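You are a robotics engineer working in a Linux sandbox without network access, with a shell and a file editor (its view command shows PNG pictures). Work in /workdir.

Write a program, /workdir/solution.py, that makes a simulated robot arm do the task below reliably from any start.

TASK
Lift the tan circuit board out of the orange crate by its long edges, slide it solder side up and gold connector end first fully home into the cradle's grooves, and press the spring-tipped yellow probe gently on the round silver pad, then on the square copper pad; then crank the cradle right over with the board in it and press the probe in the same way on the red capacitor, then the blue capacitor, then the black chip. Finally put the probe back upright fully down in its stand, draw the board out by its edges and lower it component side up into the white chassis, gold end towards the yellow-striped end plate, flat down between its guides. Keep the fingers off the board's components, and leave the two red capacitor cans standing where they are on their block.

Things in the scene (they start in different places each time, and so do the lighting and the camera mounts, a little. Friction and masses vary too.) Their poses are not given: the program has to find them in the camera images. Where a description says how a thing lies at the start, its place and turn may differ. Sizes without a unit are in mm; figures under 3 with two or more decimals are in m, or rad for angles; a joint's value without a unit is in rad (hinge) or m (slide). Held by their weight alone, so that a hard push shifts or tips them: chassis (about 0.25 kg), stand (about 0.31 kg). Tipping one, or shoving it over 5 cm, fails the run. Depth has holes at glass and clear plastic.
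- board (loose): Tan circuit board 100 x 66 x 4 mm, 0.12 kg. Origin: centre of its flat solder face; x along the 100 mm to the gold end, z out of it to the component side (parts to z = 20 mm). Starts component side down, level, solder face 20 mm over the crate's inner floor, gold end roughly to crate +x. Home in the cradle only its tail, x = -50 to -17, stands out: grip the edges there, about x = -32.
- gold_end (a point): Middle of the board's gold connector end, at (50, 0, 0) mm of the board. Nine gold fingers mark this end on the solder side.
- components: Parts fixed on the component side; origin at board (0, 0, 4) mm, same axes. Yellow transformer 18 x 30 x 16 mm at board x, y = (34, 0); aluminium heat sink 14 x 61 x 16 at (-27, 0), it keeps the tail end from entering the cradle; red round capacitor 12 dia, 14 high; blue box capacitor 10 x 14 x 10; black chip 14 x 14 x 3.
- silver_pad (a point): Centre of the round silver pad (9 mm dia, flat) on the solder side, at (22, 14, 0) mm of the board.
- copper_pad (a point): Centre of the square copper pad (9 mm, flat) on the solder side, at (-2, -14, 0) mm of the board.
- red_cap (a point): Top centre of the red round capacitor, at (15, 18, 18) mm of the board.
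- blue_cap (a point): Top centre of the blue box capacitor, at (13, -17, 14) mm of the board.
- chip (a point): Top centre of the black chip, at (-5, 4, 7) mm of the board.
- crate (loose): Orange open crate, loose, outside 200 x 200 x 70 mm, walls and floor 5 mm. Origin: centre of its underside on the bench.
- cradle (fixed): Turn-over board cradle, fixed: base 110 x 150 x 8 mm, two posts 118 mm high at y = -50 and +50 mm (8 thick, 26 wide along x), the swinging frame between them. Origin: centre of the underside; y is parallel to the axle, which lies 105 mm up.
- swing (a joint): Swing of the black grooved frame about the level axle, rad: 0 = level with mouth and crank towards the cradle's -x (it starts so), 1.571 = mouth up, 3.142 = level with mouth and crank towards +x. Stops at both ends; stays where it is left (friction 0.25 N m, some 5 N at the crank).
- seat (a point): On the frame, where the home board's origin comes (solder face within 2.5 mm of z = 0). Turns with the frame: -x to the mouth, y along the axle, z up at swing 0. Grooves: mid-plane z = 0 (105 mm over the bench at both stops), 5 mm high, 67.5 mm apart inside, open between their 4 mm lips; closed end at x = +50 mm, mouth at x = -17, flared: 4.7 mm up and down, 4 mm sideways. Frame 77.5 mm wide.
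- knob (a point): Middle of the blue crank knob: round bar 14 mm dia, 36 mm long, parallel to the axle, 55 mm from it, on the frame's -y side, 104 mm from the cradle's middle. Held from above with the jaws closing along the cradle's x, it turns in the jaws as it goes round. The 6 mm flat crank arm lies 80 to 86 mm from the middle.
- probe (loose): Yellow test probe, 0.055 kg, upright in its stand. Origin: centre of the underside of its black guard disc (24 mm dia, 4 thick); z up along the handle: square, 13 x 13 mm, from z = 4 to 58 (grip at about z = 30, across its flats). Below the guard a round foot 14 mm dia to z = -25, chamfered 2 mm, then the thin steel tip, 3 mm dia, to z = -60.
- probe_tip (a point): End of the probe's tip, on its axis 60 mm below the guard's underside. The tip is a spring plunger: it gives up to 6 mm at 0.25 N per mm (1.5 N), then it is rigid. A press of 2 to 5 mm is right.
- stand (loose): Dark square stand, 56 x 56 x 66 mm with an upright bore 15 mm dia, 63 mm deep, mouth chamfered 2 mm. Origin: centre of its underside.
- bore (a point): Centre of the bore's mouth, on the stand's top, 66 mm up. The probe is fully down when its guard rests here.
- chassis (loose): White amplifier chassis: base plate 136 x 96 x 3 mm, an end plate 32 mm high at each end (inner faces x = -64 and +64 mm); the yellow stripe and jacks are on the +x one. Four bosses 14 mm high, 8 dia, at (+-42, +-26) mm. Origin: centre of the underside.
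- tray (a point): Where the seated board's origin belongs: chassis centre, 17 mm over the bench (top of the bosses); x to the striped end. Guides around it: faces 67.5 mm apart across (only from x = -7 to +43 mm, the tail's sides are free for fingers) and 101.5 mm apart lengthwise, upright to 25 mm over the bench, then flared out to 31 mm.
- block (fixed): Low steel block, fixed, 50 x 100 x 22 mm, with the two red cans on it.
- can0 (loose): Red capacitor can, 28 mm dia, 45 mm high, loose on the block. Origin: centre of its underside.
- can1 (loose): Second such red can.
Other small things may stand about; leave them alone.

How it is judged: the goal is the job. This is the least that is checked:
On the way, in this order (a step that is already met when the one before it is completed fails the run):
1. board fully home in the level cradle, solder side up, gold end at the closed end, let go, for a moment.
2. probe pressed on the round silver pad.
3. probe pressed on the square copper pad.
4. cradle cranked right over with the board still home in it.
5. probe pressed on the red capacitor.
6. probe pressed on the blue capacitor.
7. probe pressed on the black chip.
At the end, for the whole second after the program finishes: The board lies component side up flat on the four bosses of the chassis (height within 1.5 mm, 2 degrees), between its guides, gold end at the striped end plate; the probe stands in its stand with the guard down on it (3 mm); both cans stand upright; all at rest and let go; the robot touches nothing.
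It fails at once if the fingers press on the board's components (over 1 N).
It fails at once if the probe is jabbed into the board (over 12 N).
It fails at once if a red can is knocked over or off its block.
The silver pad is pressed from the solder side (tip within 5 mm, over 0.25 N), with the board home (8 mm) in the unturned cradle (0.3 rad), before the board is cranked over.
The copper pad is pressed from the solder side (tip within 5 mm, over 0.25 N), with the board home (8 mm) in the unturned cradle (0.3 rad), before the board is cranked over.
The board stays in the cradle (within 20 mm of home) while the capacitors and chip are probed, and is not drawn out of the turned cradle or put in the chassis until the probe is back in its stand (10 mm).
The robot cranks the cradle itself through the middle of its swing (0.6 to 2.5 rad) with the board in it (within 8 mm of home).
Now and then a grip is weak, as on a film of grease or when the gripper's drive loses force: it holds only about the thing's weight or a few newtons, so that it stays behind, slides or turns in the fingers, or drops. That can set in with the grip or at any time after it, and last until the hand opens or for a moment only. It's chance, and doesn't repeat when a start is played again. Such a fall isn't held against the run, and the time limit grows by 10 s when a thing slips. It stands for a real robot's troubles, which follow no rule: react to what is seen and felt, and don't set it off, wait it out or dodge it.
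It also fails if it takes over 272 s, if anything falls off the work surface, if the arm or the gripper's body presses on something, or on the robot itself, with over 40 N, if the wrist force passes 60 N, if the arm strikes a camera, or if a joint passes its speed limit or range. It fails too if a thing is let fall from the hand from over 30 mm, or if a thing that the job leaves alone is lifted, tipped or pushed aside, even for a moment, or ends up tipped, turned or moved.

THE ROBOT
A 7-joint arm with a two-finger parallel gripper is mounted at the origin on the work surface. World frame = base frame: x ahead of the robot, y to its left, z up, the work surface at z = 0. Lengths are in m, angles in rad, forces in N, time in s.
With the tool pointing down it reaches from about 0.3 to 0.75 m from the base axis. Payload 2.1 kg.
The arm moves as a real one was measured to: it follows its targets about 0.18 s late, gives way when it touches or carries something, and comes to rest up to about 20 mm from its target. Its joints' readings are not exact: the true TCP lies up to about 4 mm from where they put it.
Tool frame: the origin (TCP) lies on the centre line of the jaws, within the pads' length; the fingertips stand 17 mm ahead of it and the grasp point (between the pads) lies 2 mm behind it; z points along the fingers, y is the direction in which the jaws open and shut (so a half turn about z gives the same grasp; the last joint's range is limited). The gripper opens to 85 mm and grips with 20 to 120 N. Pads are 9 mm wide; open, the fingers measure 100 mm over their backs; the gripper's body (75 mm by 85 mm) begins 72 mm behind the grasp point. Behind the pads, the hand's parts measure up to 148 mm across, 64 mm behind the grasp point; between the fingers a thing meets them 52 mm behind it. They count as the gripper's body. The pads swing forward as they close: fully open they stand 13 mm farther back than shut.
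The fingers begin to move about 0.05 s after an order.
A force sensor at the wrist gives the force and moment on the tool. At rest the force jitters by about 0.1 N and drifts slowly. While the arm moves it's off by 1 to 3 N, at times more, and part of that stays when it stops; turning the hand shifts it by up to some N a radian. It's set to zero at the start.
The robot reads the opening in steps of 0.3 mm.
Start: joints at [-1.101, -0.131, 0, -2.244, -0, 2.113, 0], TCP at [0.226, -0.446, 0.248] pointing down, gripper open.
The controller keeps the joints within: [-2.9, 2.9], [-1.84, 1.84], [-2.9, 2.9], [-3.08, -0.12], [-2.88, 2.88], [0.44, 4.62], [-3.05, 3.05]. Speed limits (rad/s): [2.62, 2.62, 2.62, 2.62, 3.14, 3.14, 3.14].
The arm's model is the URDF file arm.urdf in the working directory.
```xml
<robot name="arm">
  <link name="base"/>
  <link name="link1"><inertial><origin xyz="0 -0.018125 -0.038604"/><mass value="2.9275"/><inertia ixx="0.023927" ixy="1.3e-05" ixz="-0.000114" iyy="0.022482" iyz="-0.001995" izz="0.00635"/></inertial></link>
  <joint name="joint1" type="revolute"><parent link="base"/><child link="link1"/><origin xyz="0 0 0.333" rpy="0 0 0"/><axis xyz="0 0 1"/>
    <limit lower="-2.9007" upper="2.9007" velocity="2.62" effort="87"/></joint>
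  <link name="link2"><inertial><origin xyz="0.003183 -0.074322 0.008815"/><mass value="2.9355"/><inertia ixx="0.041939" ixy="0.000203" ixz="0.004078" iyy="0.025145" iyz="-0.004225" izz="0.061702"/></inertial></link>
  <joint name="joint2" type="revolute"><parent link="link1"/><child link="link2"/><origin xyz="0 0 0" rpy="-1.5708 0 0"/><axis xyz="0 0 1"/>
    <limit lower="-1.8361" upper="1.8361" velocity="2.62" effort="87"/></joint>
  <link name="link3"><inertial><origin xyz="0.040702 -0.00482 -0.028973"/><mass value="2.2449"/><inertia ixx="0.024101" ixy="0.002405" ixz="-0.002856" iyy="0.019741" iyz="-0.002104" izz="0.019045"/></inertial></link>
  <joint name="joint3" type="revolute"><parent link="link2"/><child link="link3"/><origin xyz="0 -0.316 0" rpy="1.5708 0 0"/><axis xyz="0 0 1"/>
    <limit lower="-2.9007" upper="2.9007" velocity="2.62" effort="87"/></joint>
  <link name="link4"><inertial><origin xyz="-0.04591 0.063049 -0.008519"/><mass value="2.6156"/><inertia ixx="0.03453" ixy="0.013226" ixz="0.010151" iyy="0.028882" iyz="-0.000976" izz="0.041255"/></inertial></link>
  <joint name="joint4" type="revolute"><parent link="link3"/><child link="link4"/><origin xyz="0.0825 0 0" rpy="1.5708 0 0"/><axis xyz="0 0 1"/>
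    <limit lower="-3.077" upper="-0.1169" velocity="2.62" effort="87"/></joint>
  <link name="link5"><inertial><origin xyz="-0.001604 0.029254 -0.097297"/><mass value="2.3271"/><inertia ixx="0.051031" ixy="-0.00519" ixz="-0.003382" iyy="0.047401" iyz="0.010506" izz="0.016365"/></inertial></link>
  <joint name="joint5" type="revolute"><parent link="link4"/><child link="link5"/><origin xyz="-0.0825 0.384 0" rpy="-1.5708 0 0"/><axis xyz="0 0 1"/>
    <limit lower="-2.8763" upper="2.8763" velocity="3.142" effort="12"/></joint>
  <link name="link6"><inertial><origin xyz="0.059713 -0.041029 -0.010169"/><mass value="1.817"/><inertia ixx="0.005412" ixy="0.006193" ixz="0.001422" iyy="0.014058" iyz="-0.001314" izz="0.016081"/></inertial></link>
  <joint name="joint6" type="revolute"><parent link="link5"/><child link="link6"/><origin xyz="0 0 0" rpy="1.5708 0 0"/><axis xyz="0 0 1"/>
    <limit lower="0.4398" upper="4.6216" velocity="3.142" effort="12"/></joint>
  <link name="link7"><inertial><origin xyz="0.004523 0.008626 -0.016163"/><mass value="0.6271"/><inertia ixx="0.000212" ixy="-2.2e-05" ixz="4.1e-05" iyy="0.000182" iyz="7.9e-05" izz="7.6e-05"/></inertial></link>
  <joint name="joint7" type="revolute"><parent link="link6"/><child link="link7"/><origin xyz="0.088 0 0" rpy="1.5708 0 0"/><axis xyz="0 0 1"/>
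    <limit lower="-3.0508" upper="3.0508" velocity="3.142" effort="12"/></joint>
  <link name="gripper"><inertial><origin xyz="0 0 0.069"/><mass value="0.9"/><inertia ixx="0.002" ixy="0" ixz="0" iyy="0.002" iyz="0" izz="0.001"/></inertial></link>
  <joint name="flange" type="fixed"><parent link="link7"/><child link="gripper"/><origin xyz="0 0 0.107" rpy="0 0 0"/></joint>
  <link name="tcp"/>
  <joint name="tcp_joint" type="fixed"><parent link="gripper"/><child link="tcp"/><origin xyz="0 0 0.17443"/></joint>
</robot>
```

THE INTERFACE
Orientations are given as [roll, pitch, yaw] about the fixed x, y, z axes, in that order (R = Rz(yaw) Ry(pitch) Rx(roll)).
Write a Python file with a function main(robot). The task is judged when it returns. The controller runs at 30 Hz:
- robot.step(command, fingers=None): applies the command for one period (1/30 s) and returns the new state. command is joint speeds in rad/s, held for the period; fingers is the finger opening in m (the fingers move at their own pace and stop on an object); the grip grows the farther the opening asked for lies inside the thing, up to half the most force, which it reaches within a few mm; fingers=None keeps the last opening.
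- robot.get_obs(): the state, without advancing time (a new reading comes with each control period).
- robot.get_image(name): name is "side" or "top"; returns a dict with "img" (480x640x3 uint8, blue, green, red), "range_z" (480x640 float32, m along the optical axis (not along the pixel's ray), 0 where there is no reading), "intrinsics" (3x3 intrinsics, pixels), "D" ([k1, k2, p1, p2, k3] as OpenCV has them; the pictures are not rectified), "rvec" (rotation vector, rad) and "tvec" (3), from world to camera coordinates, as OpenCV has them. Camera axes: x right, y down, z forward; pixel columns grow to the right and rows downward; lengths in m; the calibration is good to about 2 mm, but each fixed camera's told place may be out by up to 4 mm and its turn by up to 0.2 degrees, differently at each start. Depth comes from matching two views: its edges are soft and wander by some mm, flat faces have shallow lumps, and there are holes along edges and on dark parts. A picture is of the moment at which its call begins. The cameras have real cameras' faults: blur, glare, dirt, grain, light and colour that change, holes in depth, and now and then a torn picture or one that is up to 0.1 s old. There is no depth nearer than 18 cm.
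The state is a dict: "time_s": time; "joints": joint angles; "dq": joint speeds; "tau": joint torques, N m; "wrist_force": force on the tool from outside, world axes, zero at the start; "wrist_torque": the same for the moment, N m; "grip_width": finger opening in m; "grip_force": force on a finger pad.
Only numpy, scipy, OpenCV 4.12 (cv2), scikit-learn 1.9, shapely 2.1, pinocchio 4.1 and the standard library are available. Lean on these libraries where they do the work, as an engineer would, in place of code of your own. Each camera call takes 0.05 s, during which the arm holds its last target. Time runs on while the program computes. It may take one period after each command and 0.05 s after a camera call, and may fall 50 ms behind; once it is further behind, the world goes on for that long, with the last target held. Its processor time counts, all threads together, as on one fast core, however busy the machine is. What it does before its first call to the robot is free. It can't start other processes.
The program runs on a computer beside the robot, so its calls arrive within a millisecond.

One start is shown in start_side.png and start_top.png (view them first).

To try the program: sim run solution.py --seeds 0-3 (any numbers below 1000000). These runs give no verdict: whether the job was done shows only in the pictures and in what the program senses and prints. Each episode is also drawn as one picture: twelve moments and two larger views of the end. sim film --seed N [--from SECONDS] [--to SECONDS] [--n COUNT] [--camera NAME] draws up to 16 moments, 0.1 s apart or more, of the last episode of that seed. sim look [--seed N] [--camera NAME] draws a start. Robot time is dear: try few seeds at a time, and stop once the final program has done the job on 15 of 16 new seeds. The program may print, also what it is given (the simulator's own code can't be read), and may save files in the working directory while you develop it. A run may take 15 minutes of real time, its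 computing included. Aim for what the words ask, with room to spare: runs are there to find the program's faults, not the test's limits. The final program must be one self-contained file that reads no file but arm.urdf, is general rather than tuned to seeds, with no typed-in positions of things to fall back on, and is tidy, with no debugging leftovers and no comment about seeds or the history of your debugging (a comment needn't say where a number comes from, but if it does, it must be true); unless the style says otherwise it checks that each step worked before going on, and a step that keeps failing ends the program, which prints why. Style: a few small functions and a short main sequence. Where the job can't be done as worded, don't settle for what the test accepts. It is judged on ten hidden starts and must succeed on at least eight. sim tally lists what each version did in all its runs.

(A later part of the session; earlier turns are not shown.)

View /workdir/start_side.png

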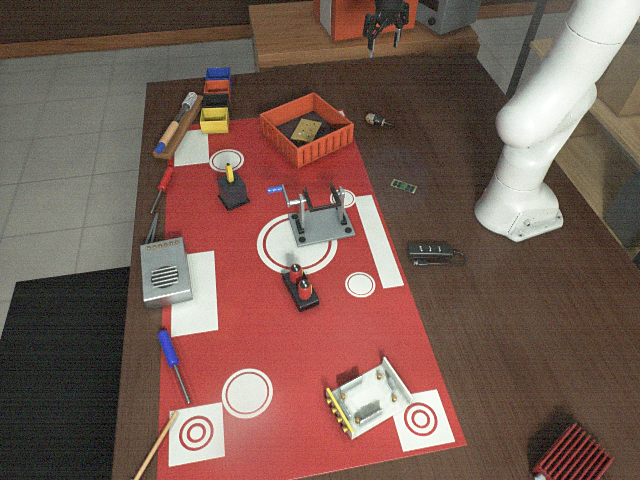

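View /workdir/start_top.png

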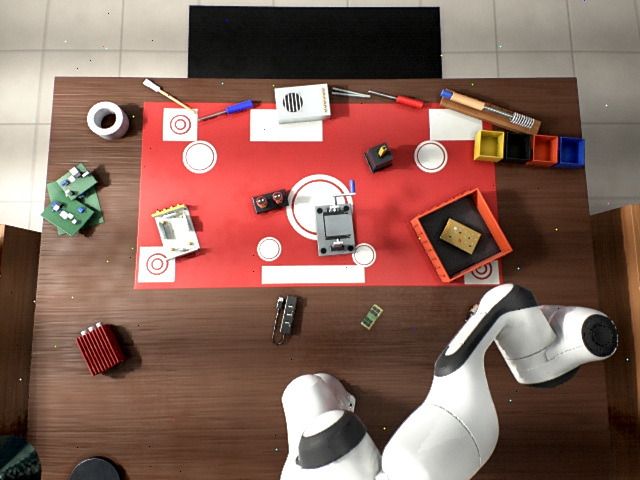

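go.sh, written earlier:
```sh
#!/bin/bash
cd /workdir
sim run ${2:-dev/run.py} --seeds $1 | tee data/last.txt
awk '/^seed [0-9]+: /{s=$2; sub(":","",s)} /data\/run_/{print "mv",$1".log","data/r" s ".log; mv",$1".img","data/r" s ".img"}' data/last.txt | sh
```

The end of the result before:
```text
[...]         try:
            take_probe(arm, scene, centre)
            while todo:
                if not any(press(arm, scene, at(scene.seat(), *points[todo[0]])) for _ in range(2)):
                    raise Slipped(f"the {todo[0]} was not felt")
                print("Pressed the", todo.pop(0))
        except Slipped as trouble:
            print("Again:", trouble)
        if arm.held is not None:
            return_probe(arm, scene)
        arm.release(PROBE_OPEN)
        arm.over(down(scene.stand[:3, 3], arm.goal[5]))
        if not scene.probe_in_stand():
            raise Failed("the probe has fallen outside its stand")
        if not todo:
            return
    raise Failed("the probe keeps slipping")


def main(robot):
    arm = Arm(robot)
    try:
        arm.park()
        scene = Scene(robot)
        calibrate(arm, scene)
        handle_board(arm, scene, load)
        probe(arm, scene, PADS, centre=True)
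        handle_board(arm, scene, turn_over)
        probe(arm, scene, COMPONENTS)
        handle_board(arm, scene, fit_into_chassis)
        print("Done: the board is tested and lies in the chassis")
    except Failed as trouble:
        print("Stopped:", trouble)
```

```bash
cd /workdir && cat dev/ih.py dev/ov.py dev/run.py dev/go.sh dev/ed.py; ls -la data/r*.img; sim tally
```

```text
import sys,pickle; sys.path.insert(0,'.'); import solution as S, numpy as np, cv2
from solution import *
np.set_printoptions(precision=1,suppress=True)
def looks(seed):
    out=[]
    for l in pickle.load(open(f'data/r{seed}.img','rb')):
        v=S.View.__new__(S.View); v.img=l['img'].astype(np.float32); v.depth=l['depth']/1e4; v.K=l['K']; v.T=l['T']; v.l=l; out.append(v)
    sc=S.Scene.__new__(S.Scene); vars(sc).update(pickle.load(open(f'data/r{seed}.log','rb'))[1])
    return out,sc
if __name__=='__main__':
  V,sc=looks(sys.argv[1])
  for v in V:
    t=v.l['t']; H=v.l['hand']
    if v.l['by']=='insert_board' and t<31:
        x=fit(lambda x:[(v,BOARD,H@pose(x[0],x[3],3*MM+x[1],pitch=x[2])@pose(33*MM,0,-2*MM))],np.zeros(4),np.array([.003,.002,.1,.002]))
        print(t,'inhand',x*[1e3,1e3,57.3,1e3])
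    elif 31<t<80 and v.l['by'] in('insert_board','press') or t>80 and v.l['by'] in ('press','crank'):
        x=fit(lambda x:[(v,BOARD,sc.seat(0 if t<70 else np.pi)@pose(x[0],x[1]))],np.zeros(2),np.array([.005,.005]))
        print(t,'seat',x*1e3,end=' ')
        x=fit(lambda x:[(v,PROBE[:2],H@pose(x[0],0,x[1],pitch=x[2])@pose(z=30*MM,roll=np.pi))],np.zeros(3),np.array([.003,.003,.05]))
        print('probe',x*[1e3,1e3,57.3])
import sys; sys.path.insert(0,'dev'); from ih import *
def draw(view,items,c,k=10,r=30):
    c=view.project(c).astype(int); o=c-r
    im=cv2.resize(cv2.getRectSubPix(np.clip(view.img,0,255).astype(np.uint8),(2*r+1,2*r+1),tuple(map(float,c))),None,fx=k,fy=k,interpolation=cv2.INTER_CUBIC)
    for parts,T in items:
        p,n=outline(view,parts,T,1.0)
        for uv in view.project(apply(T,p)): cv2.circle(im,tuple(np.round((uv-o+.5)*k-.5).astype(int)),1,(0,255,0),-1)
    return im
if __name__=='__main__':
  V,sc=looks(2); g=lambda t:min(V,key=lambda v:abs(v.l['t']-t))
  SU=BOARD+[drum(22,14,4.5,-.1,0),box(-6.5,2.5,-18.5,-9.5,-.1,0)]
  CU=BOARD+[box(25,43,-15,15,4,20),drum(15,18,6,4,18),box(8,18,-24,-10,4,14),box(-12,2,-3,11,4,7),box(-34,-20,-30.5,30.5,4,20)]
  P=lambda v:v.l['hand']@pose(z=30*MM,roll=np.pi)
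  a=[draw(g(35.9),[(SU,sc.seat(0))],at(sc.seat(0),0,0,0)),draw(g(80),[(CU,sc.seat(np.pi))],at(sc.seat(np.pi),0,0,0)),draw(g(29.4),[(SU,g(29.4).l['hand']@pose(33*MM,0,1*MM))],at(g(29.4).l['hand'],33,0,0))]
  b=[draw(g(t),[(PROBE,P(g(t)))],at(P(g(t)),0,0,-10)) for t in (46,52.3,95.7)]
  cv2.imwrite('pics/t.png',np.vstack([np.hstack(a),np.hstack(b)]))
import sys,pickle,os,numpy as np,traceback,builtins
sys.dont_write_bytecode=True
sys.path.insert(0,'/workdir')
import solution as S
LOG=[];LOOKS=[];ST={}
_tick=S.Arm.tick
def tick(s,goal,soft=False):
    _tick(s,goal,soft); o=s.obs; ST['arm']=s
    LOG.append(np.r_[o['time_s'],s.position(),s.goal[:5],o['wrist_force'],o['wrist_torque'],o['grip_width'],o['grip_force'],o['joints']-s.wanted[0],s.trim,o['joints'],s.opening or 0])
S.Arm.tick=tick
_look=S.Scene.look
def look(s,name='side',count=3):
    v=_look(s,name,count); a=ST['arm']; ST['scene']=s
    LOOKS.append(dict(t=a.obs['time_s'],name=name,img=np.clip(v.img,0,255).astype(np.uint8),depth=(v.depth*1e4).astype(np.uint16),K=v.K,T=v.T,hand=a.pose(),by=sys._getframe(1).f_code.co_name))
    return v
S.Scene.look=look
S.print=lambda *a:builtins.print('%6.1f'%(ST['arm'].obs['time_s'] if 'arm' in ST else 0),*a)
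FAULTS=[]; STOP=[None]
class Stop(Exception): pass
class Faulty:
    """FAULTS: (function, nth call, delay, pad force, seconds)"""
    def __init__(s,r): s.r=r; s.on=None; s.o=r.get_obs(); s.lost=0
    def get_obs(s): return s.r.get_obs()
    def get_image(s,n): return s.r.get_image(n)
    def step(s,c,f=None):
        t=s.o['time_s']
        if s.on and t>s.on[0]:
            t0,F,dur,w=s.on; s.lost=s.lost+1 if s.o['grip_force']<.02 else 0
            if t>t0+dur or f>w or s.lost>12: s.on=None; S.print('fault off')
            else:
                if F>0: w+=np.clip((s.o['grip_force']-F)*2e-5,-5e-5,5e-5)*(t>t0+.25); s.on[3]=w
                f=w
        s.o=s.r.step(c,f); return s.o
def hook(R,name,nth,delay,F,dur):
    fn=getattr(S,name); n=[0]
    def w(*a,**k):
        n[0]+=1
        if n[0]==nth:
            if F is None: raise Stop()
            base=.066 if R.o['grip_width']>.04 else .013
            R.on=[R.o['time_s']+delay,F,dur,base-F*(.7e-4 if base>.04 else .3e-4)]; S.print('fault armed',name)
        return fn(*a,**k)
    setattr(S,name,w)
def main(robot):
    if FAULTS:
        robot=Faulty(robot)
        for f in FAULTS: hook(robot,*f)
    key=int(abs(robot.get_image('top')['tvec'][0])*1e8)
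    try: S.main(robot)
    except Stop: pass
    except Exception: print(traceback.format_exc()[-330:])
    L=np.array(LOG); w=(L[:,15]-L[:,38]>.0016)&(L[:,16]>.5)&(L[:,16]<45); e=np.diff(np.r_[0,w,0]); 
    for a,b in zip(np.nonzero(e>0)[0],np.nonzero(e<0)[0]):
        if b-a>7 and L[a+5,38]==L[b-1,38]: print('WEAK %.1f-%.1f force %.1f'%(L[a,0],L[b-1,0],np.median(L[a:b,16])))
    sc={k:v for k,v in vars(ST['scene']).items() if k!='robot'} if 'scene' in ST else {}
    pickle.dump((np.array(LOG),sc),open(f'data/run_{key}.log','wb'))
    pickle.dump(LOOKS[-40:],open(f'data/run_{key}.img','wb'))
    print(f'data/run_{key}')
#!/bin/bash
cd /workdir
sim run ${2:-dev/run.py} --seeds $1 | tee data/last.txt
awk '/^seed [0-9]+: /{s=$2; sub(":","",s)} /data\/run_/{print "mv",$1".log","data/r" s ".log; mv",$1".img","data/r" s ".img"}' data/last.txt | sh
class Ed:
    def __init__(s,fn='solution.py'): s.fn=fn; s.s=open(fn).read()
    def rep(s,a,b):
        assert s.s.count(a)==1,(s.s.count(a),a); s.s=s.s.replace(a,b)
    def between(s,a,b,new):
        i=s.s.index(a); j=s.s.index(b,i) if b else len(s.s); s.s=s.s[:i]+new+s.s[j:]
    def save(s): open(s.fn,'w').write(s.s)
-rw-r--r-- 1 agent agent  6146144 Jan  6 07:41 data/r10.img
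-rw-r--r-- 1 agent agent 19973681 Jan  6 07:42 data/r11.img
-rw-r--r-- 1 agent agent 23046478 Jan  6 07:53 data/r12.img
-rw-r--r-- 1 agent agent  3073343 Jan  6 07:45 data/r13.img
-rw-r--r-- 1 agent agent 32264692 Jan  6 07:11 data/r2.img
-rw-r--r-- 1 agent agent 12291589 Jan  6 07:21 data/r3.img
-rw-r--r-- 1 agent agent 35337659 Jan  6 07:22 data/r4.img
-rw-r--r-- 1 agent agent 35337659 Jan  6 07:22 data/r5.img
-rw-r--r-- 1 agent agent 26119297 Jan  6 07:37 data/r6.img
-rw-r--r-- 1 agent agent 27655690 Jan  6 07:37 data/r7.img
-rw-r--r-- 1 agent agent 36874084 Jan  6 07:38 data/r8.img
-rw-r--r-- 1 agent agent 26119297 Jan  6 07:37 data/r9.img
version 1, dev/cap.py: 8 runs, on seeds 0-7; peak wrist force 0 N, highest fall 0 mm, largest shift of a thing to be left alone 0 mm
version 2, dev/arm0.py: 1 runs, on seeds 2; peak wrist force 1 N, highest fall 0 mm, largest shift of a thing to be left alone 0 mm
version 3, dev/cap.py: 24 runs, on seeds 8-31; peak wrist force 0 N, highest fall 0 mm, largest shift of a thing to be left alone 0 mm
version 4, dev/run.py: 3 runs, on seeds 2; peak wrist force 20 N, highest fall 2 mm, largest shift of a thing to be left alone 0 mm
version 5, dev/exp1.py: 3 runs, on seeds 2-4; peak wrist force 8 N, highest fall 0 mm, largest shift of a thing to be left alone 0 mm
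version 6, dev/run.py: 7 runs, on seeds 3-9; peak wrist force 29 N, highest fall 0 mm, largest shift of a thing to be left alone 0 mm
version 7, dev/f1.py: 2 runs, on seeds 10-11; peak wrist force 24 N, highest fall 116 mm, largest shift of a thing to be left alone 5 mm
version 8, dev/f2.py: 6 runs, on seeds 12-13; peak wrist force 8 N, highest fall 3 mm, largest shift of a thing to be left alone 49 mm
The program as it stands hasn't run.
```

```bash
cd /workdir && cat > dev/sh.py <<'E'
import sys; sys.path.insert(0,'dev'); from ov import *
import matplotlib
E
cat > dev/sh.py <<'E'
import sys; sys.path.insert(0,'dev'); from ov import *
ims=[]
for seed in (4,6,7,8,9,10,11,12):
    V,sc=looks(seed)
    for v in V:
        if v.l['name']=='side' and v.l['by'] in('check_home','look_twice','push_home'):
            t=v.l['t']; sc.swing=0 if (t<65 or seed>=10) else np.pi
            print(seed,round(t),v.l['by'])
            im=draw(v,[(board_shape(sc.seat()),sc.seat())],at(sc.seat(),-15,0,0),4,38)
            cv2.putText(im,f'{seed} {t:.0f}',(3,15),0,.5,(255,255,255),1); ims.append(im)
while len(ims)%6: ims.append(ims[0]*0)
cv2.imwrite('pics/t.png',np.vstack([np.hstack(ims[i:i+6]) for i in range(0,len(ims),6)]))
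E
OMP_NUM_THREADS=1 python dev/sh.py
```

View /workdir/pics/t.png

```text
6 35 check_home
6 83 check_home
6 141 look_twice
7 35 check_home
7 90 check_home
7 147 look_twice
8 35 check_home
8 83 check_home
8 141 look_twice
8 142 look_twice
8 173 look_twice
8 192 look_twice
9 39 check_home
9 89 check_home
9 144 look_twice
10 29 look_twice
11 41 look_twice
11 61 look_twice
11 105 look_twice
11 132 look_twice
12 47 look_twice
12 84 look_twice
12 108 check_home
12 112 look_twice
12 126 look_twice
12 139 look_twice
12 152 look_twice
```

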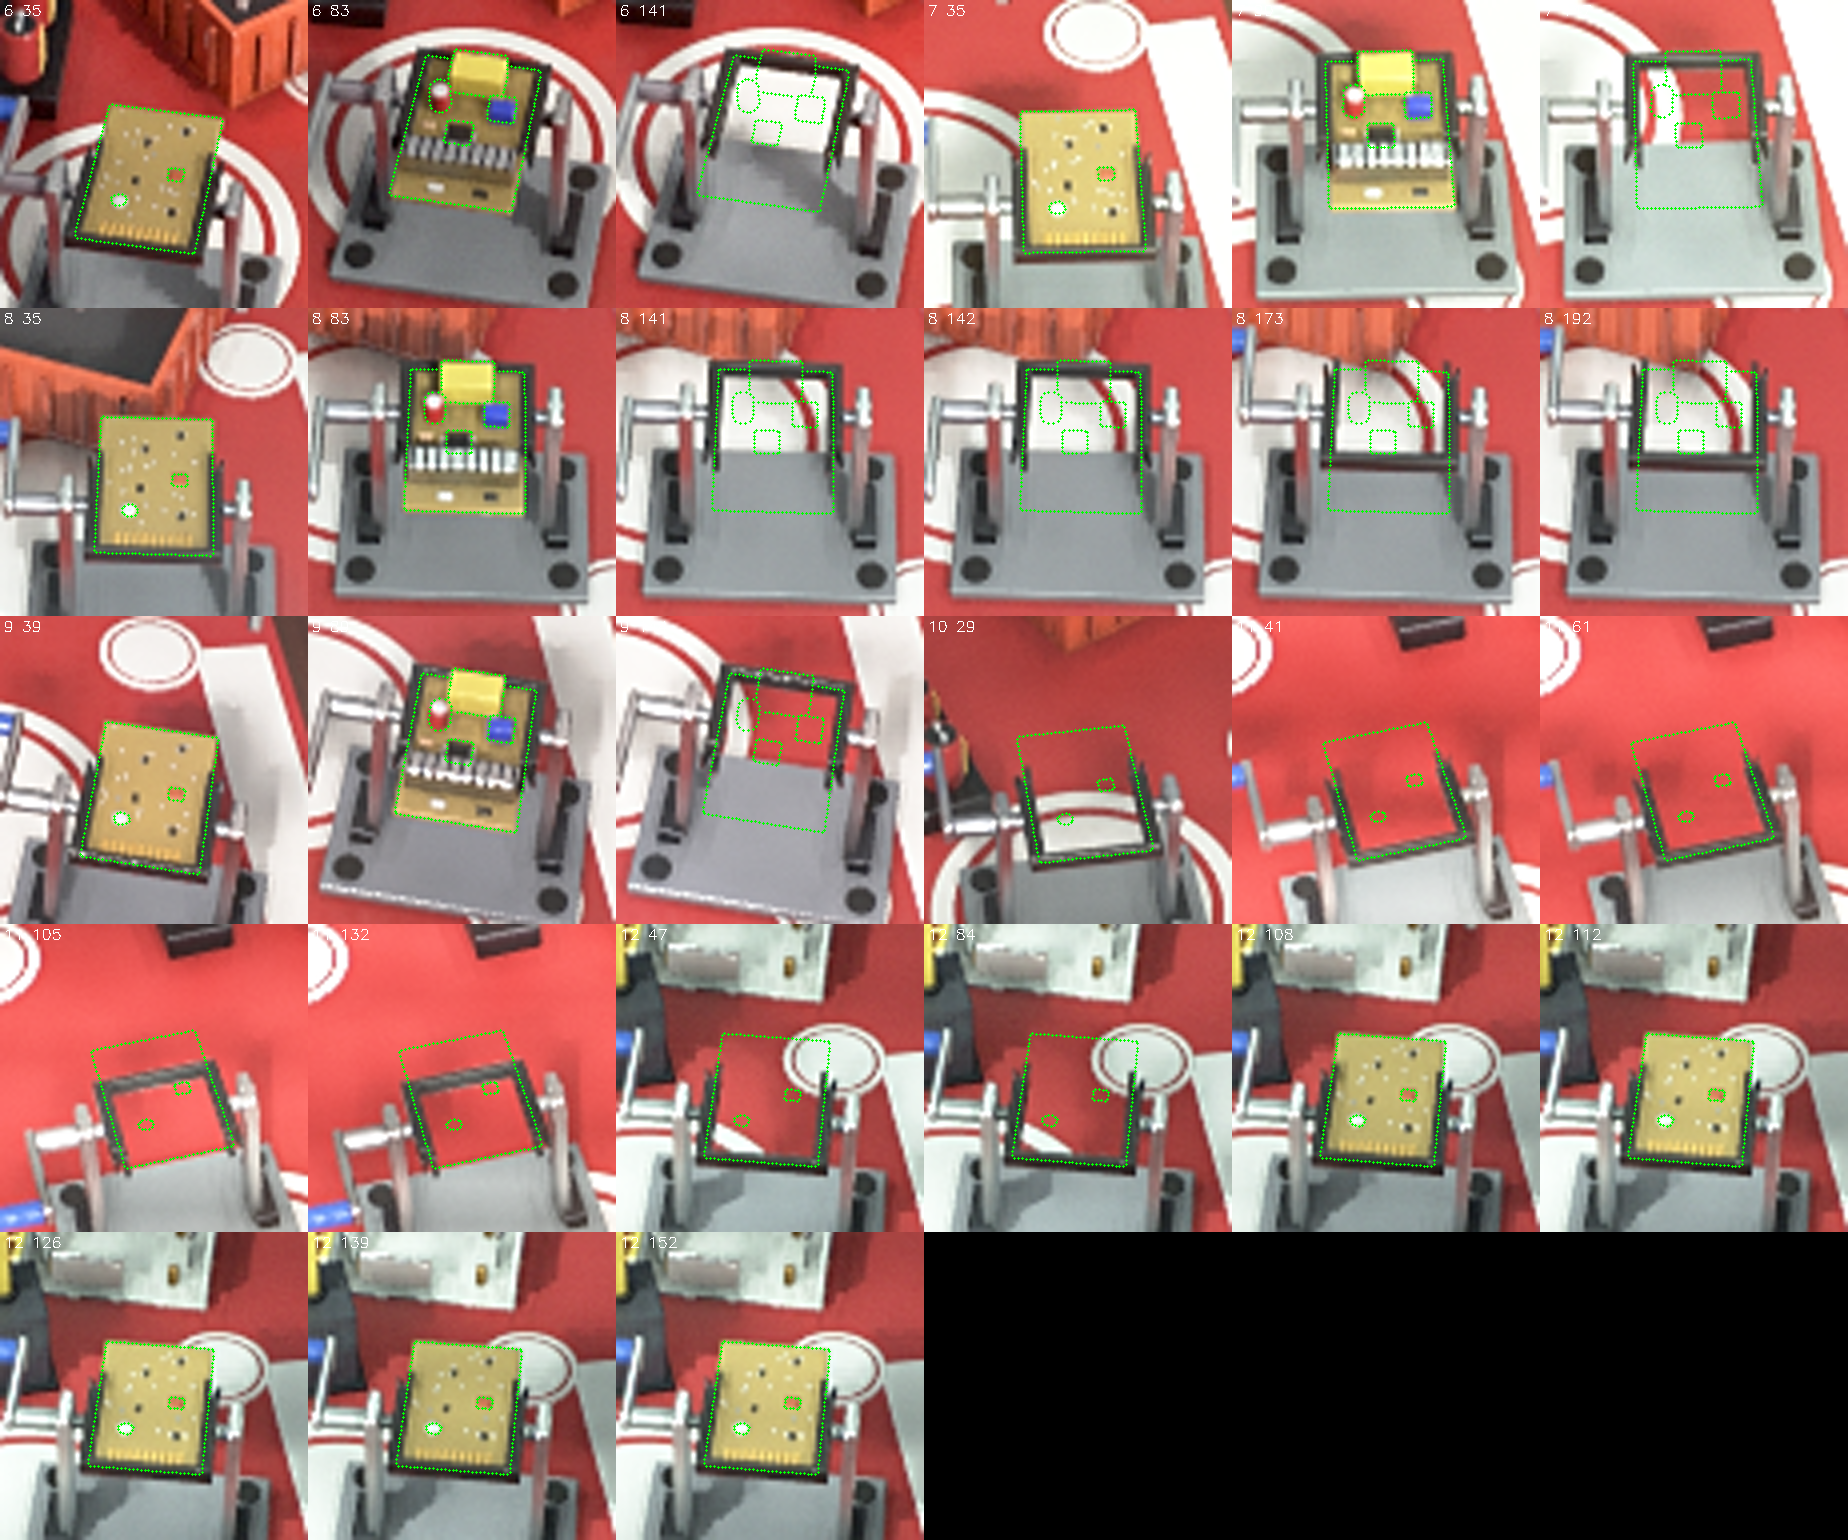

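```bash
cd /workdir && cat > /tmp/e.py <<'E'
import sys; sys.path.insert(0,'dev'); from ed import Ed
e=Ed()
e.rep('''        gap, = search([view], parts, lambda x: seat @ pose(-x[0]), np.arange(-2, 60) * MM)
''','''        gaps = np.arange(-2, 60) * MM
        poses = np.array([seat @ pose(-gap) for gap in gaps])
        tan_tail = np.array([tan_share(view, T, (-47, -44), 2) for T in poses])
        gap = gaps[np.argmax(edge_scores([view], parts, poses) * (0.5 + tan_tail))]
''')
e.save()
E
python /tmp/e.py; cat > dev/sh.py <<'E'
import sys; sys.path.insert(0,'dev'); from ov import *
S.print=lambda *a:0
for seed in (6,7,8,9,10,11,12):
    V,sc=looks(seed)
    for v in V:
        if v.l['name']=='side' and v.l['by'] in('check_home','look_twice','push_home'):
            t=v.l['t']; sc.swing=0 if (t<65 or seed>=10) else np.pi
            out=[]; c=sc.cradle.copy()
            for sh in (0,10,25,45):
                sc.cradle=c@pose((1 if sc.swing==0 else -1)*sh*MM); g=sc.short_of_home(v); out.append(None if g is None else round(float(g)*1e3,1))
            sc.cradle=c
            print(seed,round(t),v.l['by'],out)
E
OMP_NUM_THREADS=1 python dev/sh.py
```

```text
6 35 check_home [0.5, 10.5, 25.5, 45.5]
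6 83 check_home [2.0, 12.0, 27.0, 47.0]
6 141 look_twice [None, None, None, None]
7 35 check_home [0.1, 10.2, 25.2, 45.2]
7 90 check_home [1.5, 11.5, 26.5, 46.5]
7 147 look_twice [None, None, None, None]
8 35 check_home [1.5, 11.5, 26.5, 46.5]
8 83 check_home [1.2, 11.2, 26.2, 46.2]
8 141 look_twice [None, None, None, None]
8 142 look_twice [None, None, None, None]
8 173 look_twice [None, None, None, None]
8 192 look_twice [None, None, None, None]
9 39 check_home [1.3, 11.3, 26.3, 46.3]
9 89 check_home [0.5, 10.5, 25.5, 45.5]
9 144 look_twice [None, None, None, None]
10 29 look_twice [None, None, None, None]
11 41 look_twice [None, None, None, None]
11 61 look_twice [None, None, None, None]
11 105 look_twice [None, None, None, None]
11 132 look_twice [None, None, None, None]
12 47 look_twice [None, None, None, None]
12 84 look_twice [None, None, None, None]
12 108 check_home [2.0, 12.0, 27.0, 47.0]
12 112 look_twice [2.0, 12.0, 27.0, 47.0]
12 126 look_twice [2.0, 12.0, 27.0, 47.0]
12 139 look_twice [2.0, 12.0, 27.0, 47.0]
12 152 look_twice [2.0, 12.0, 27.0, 47.0]
```

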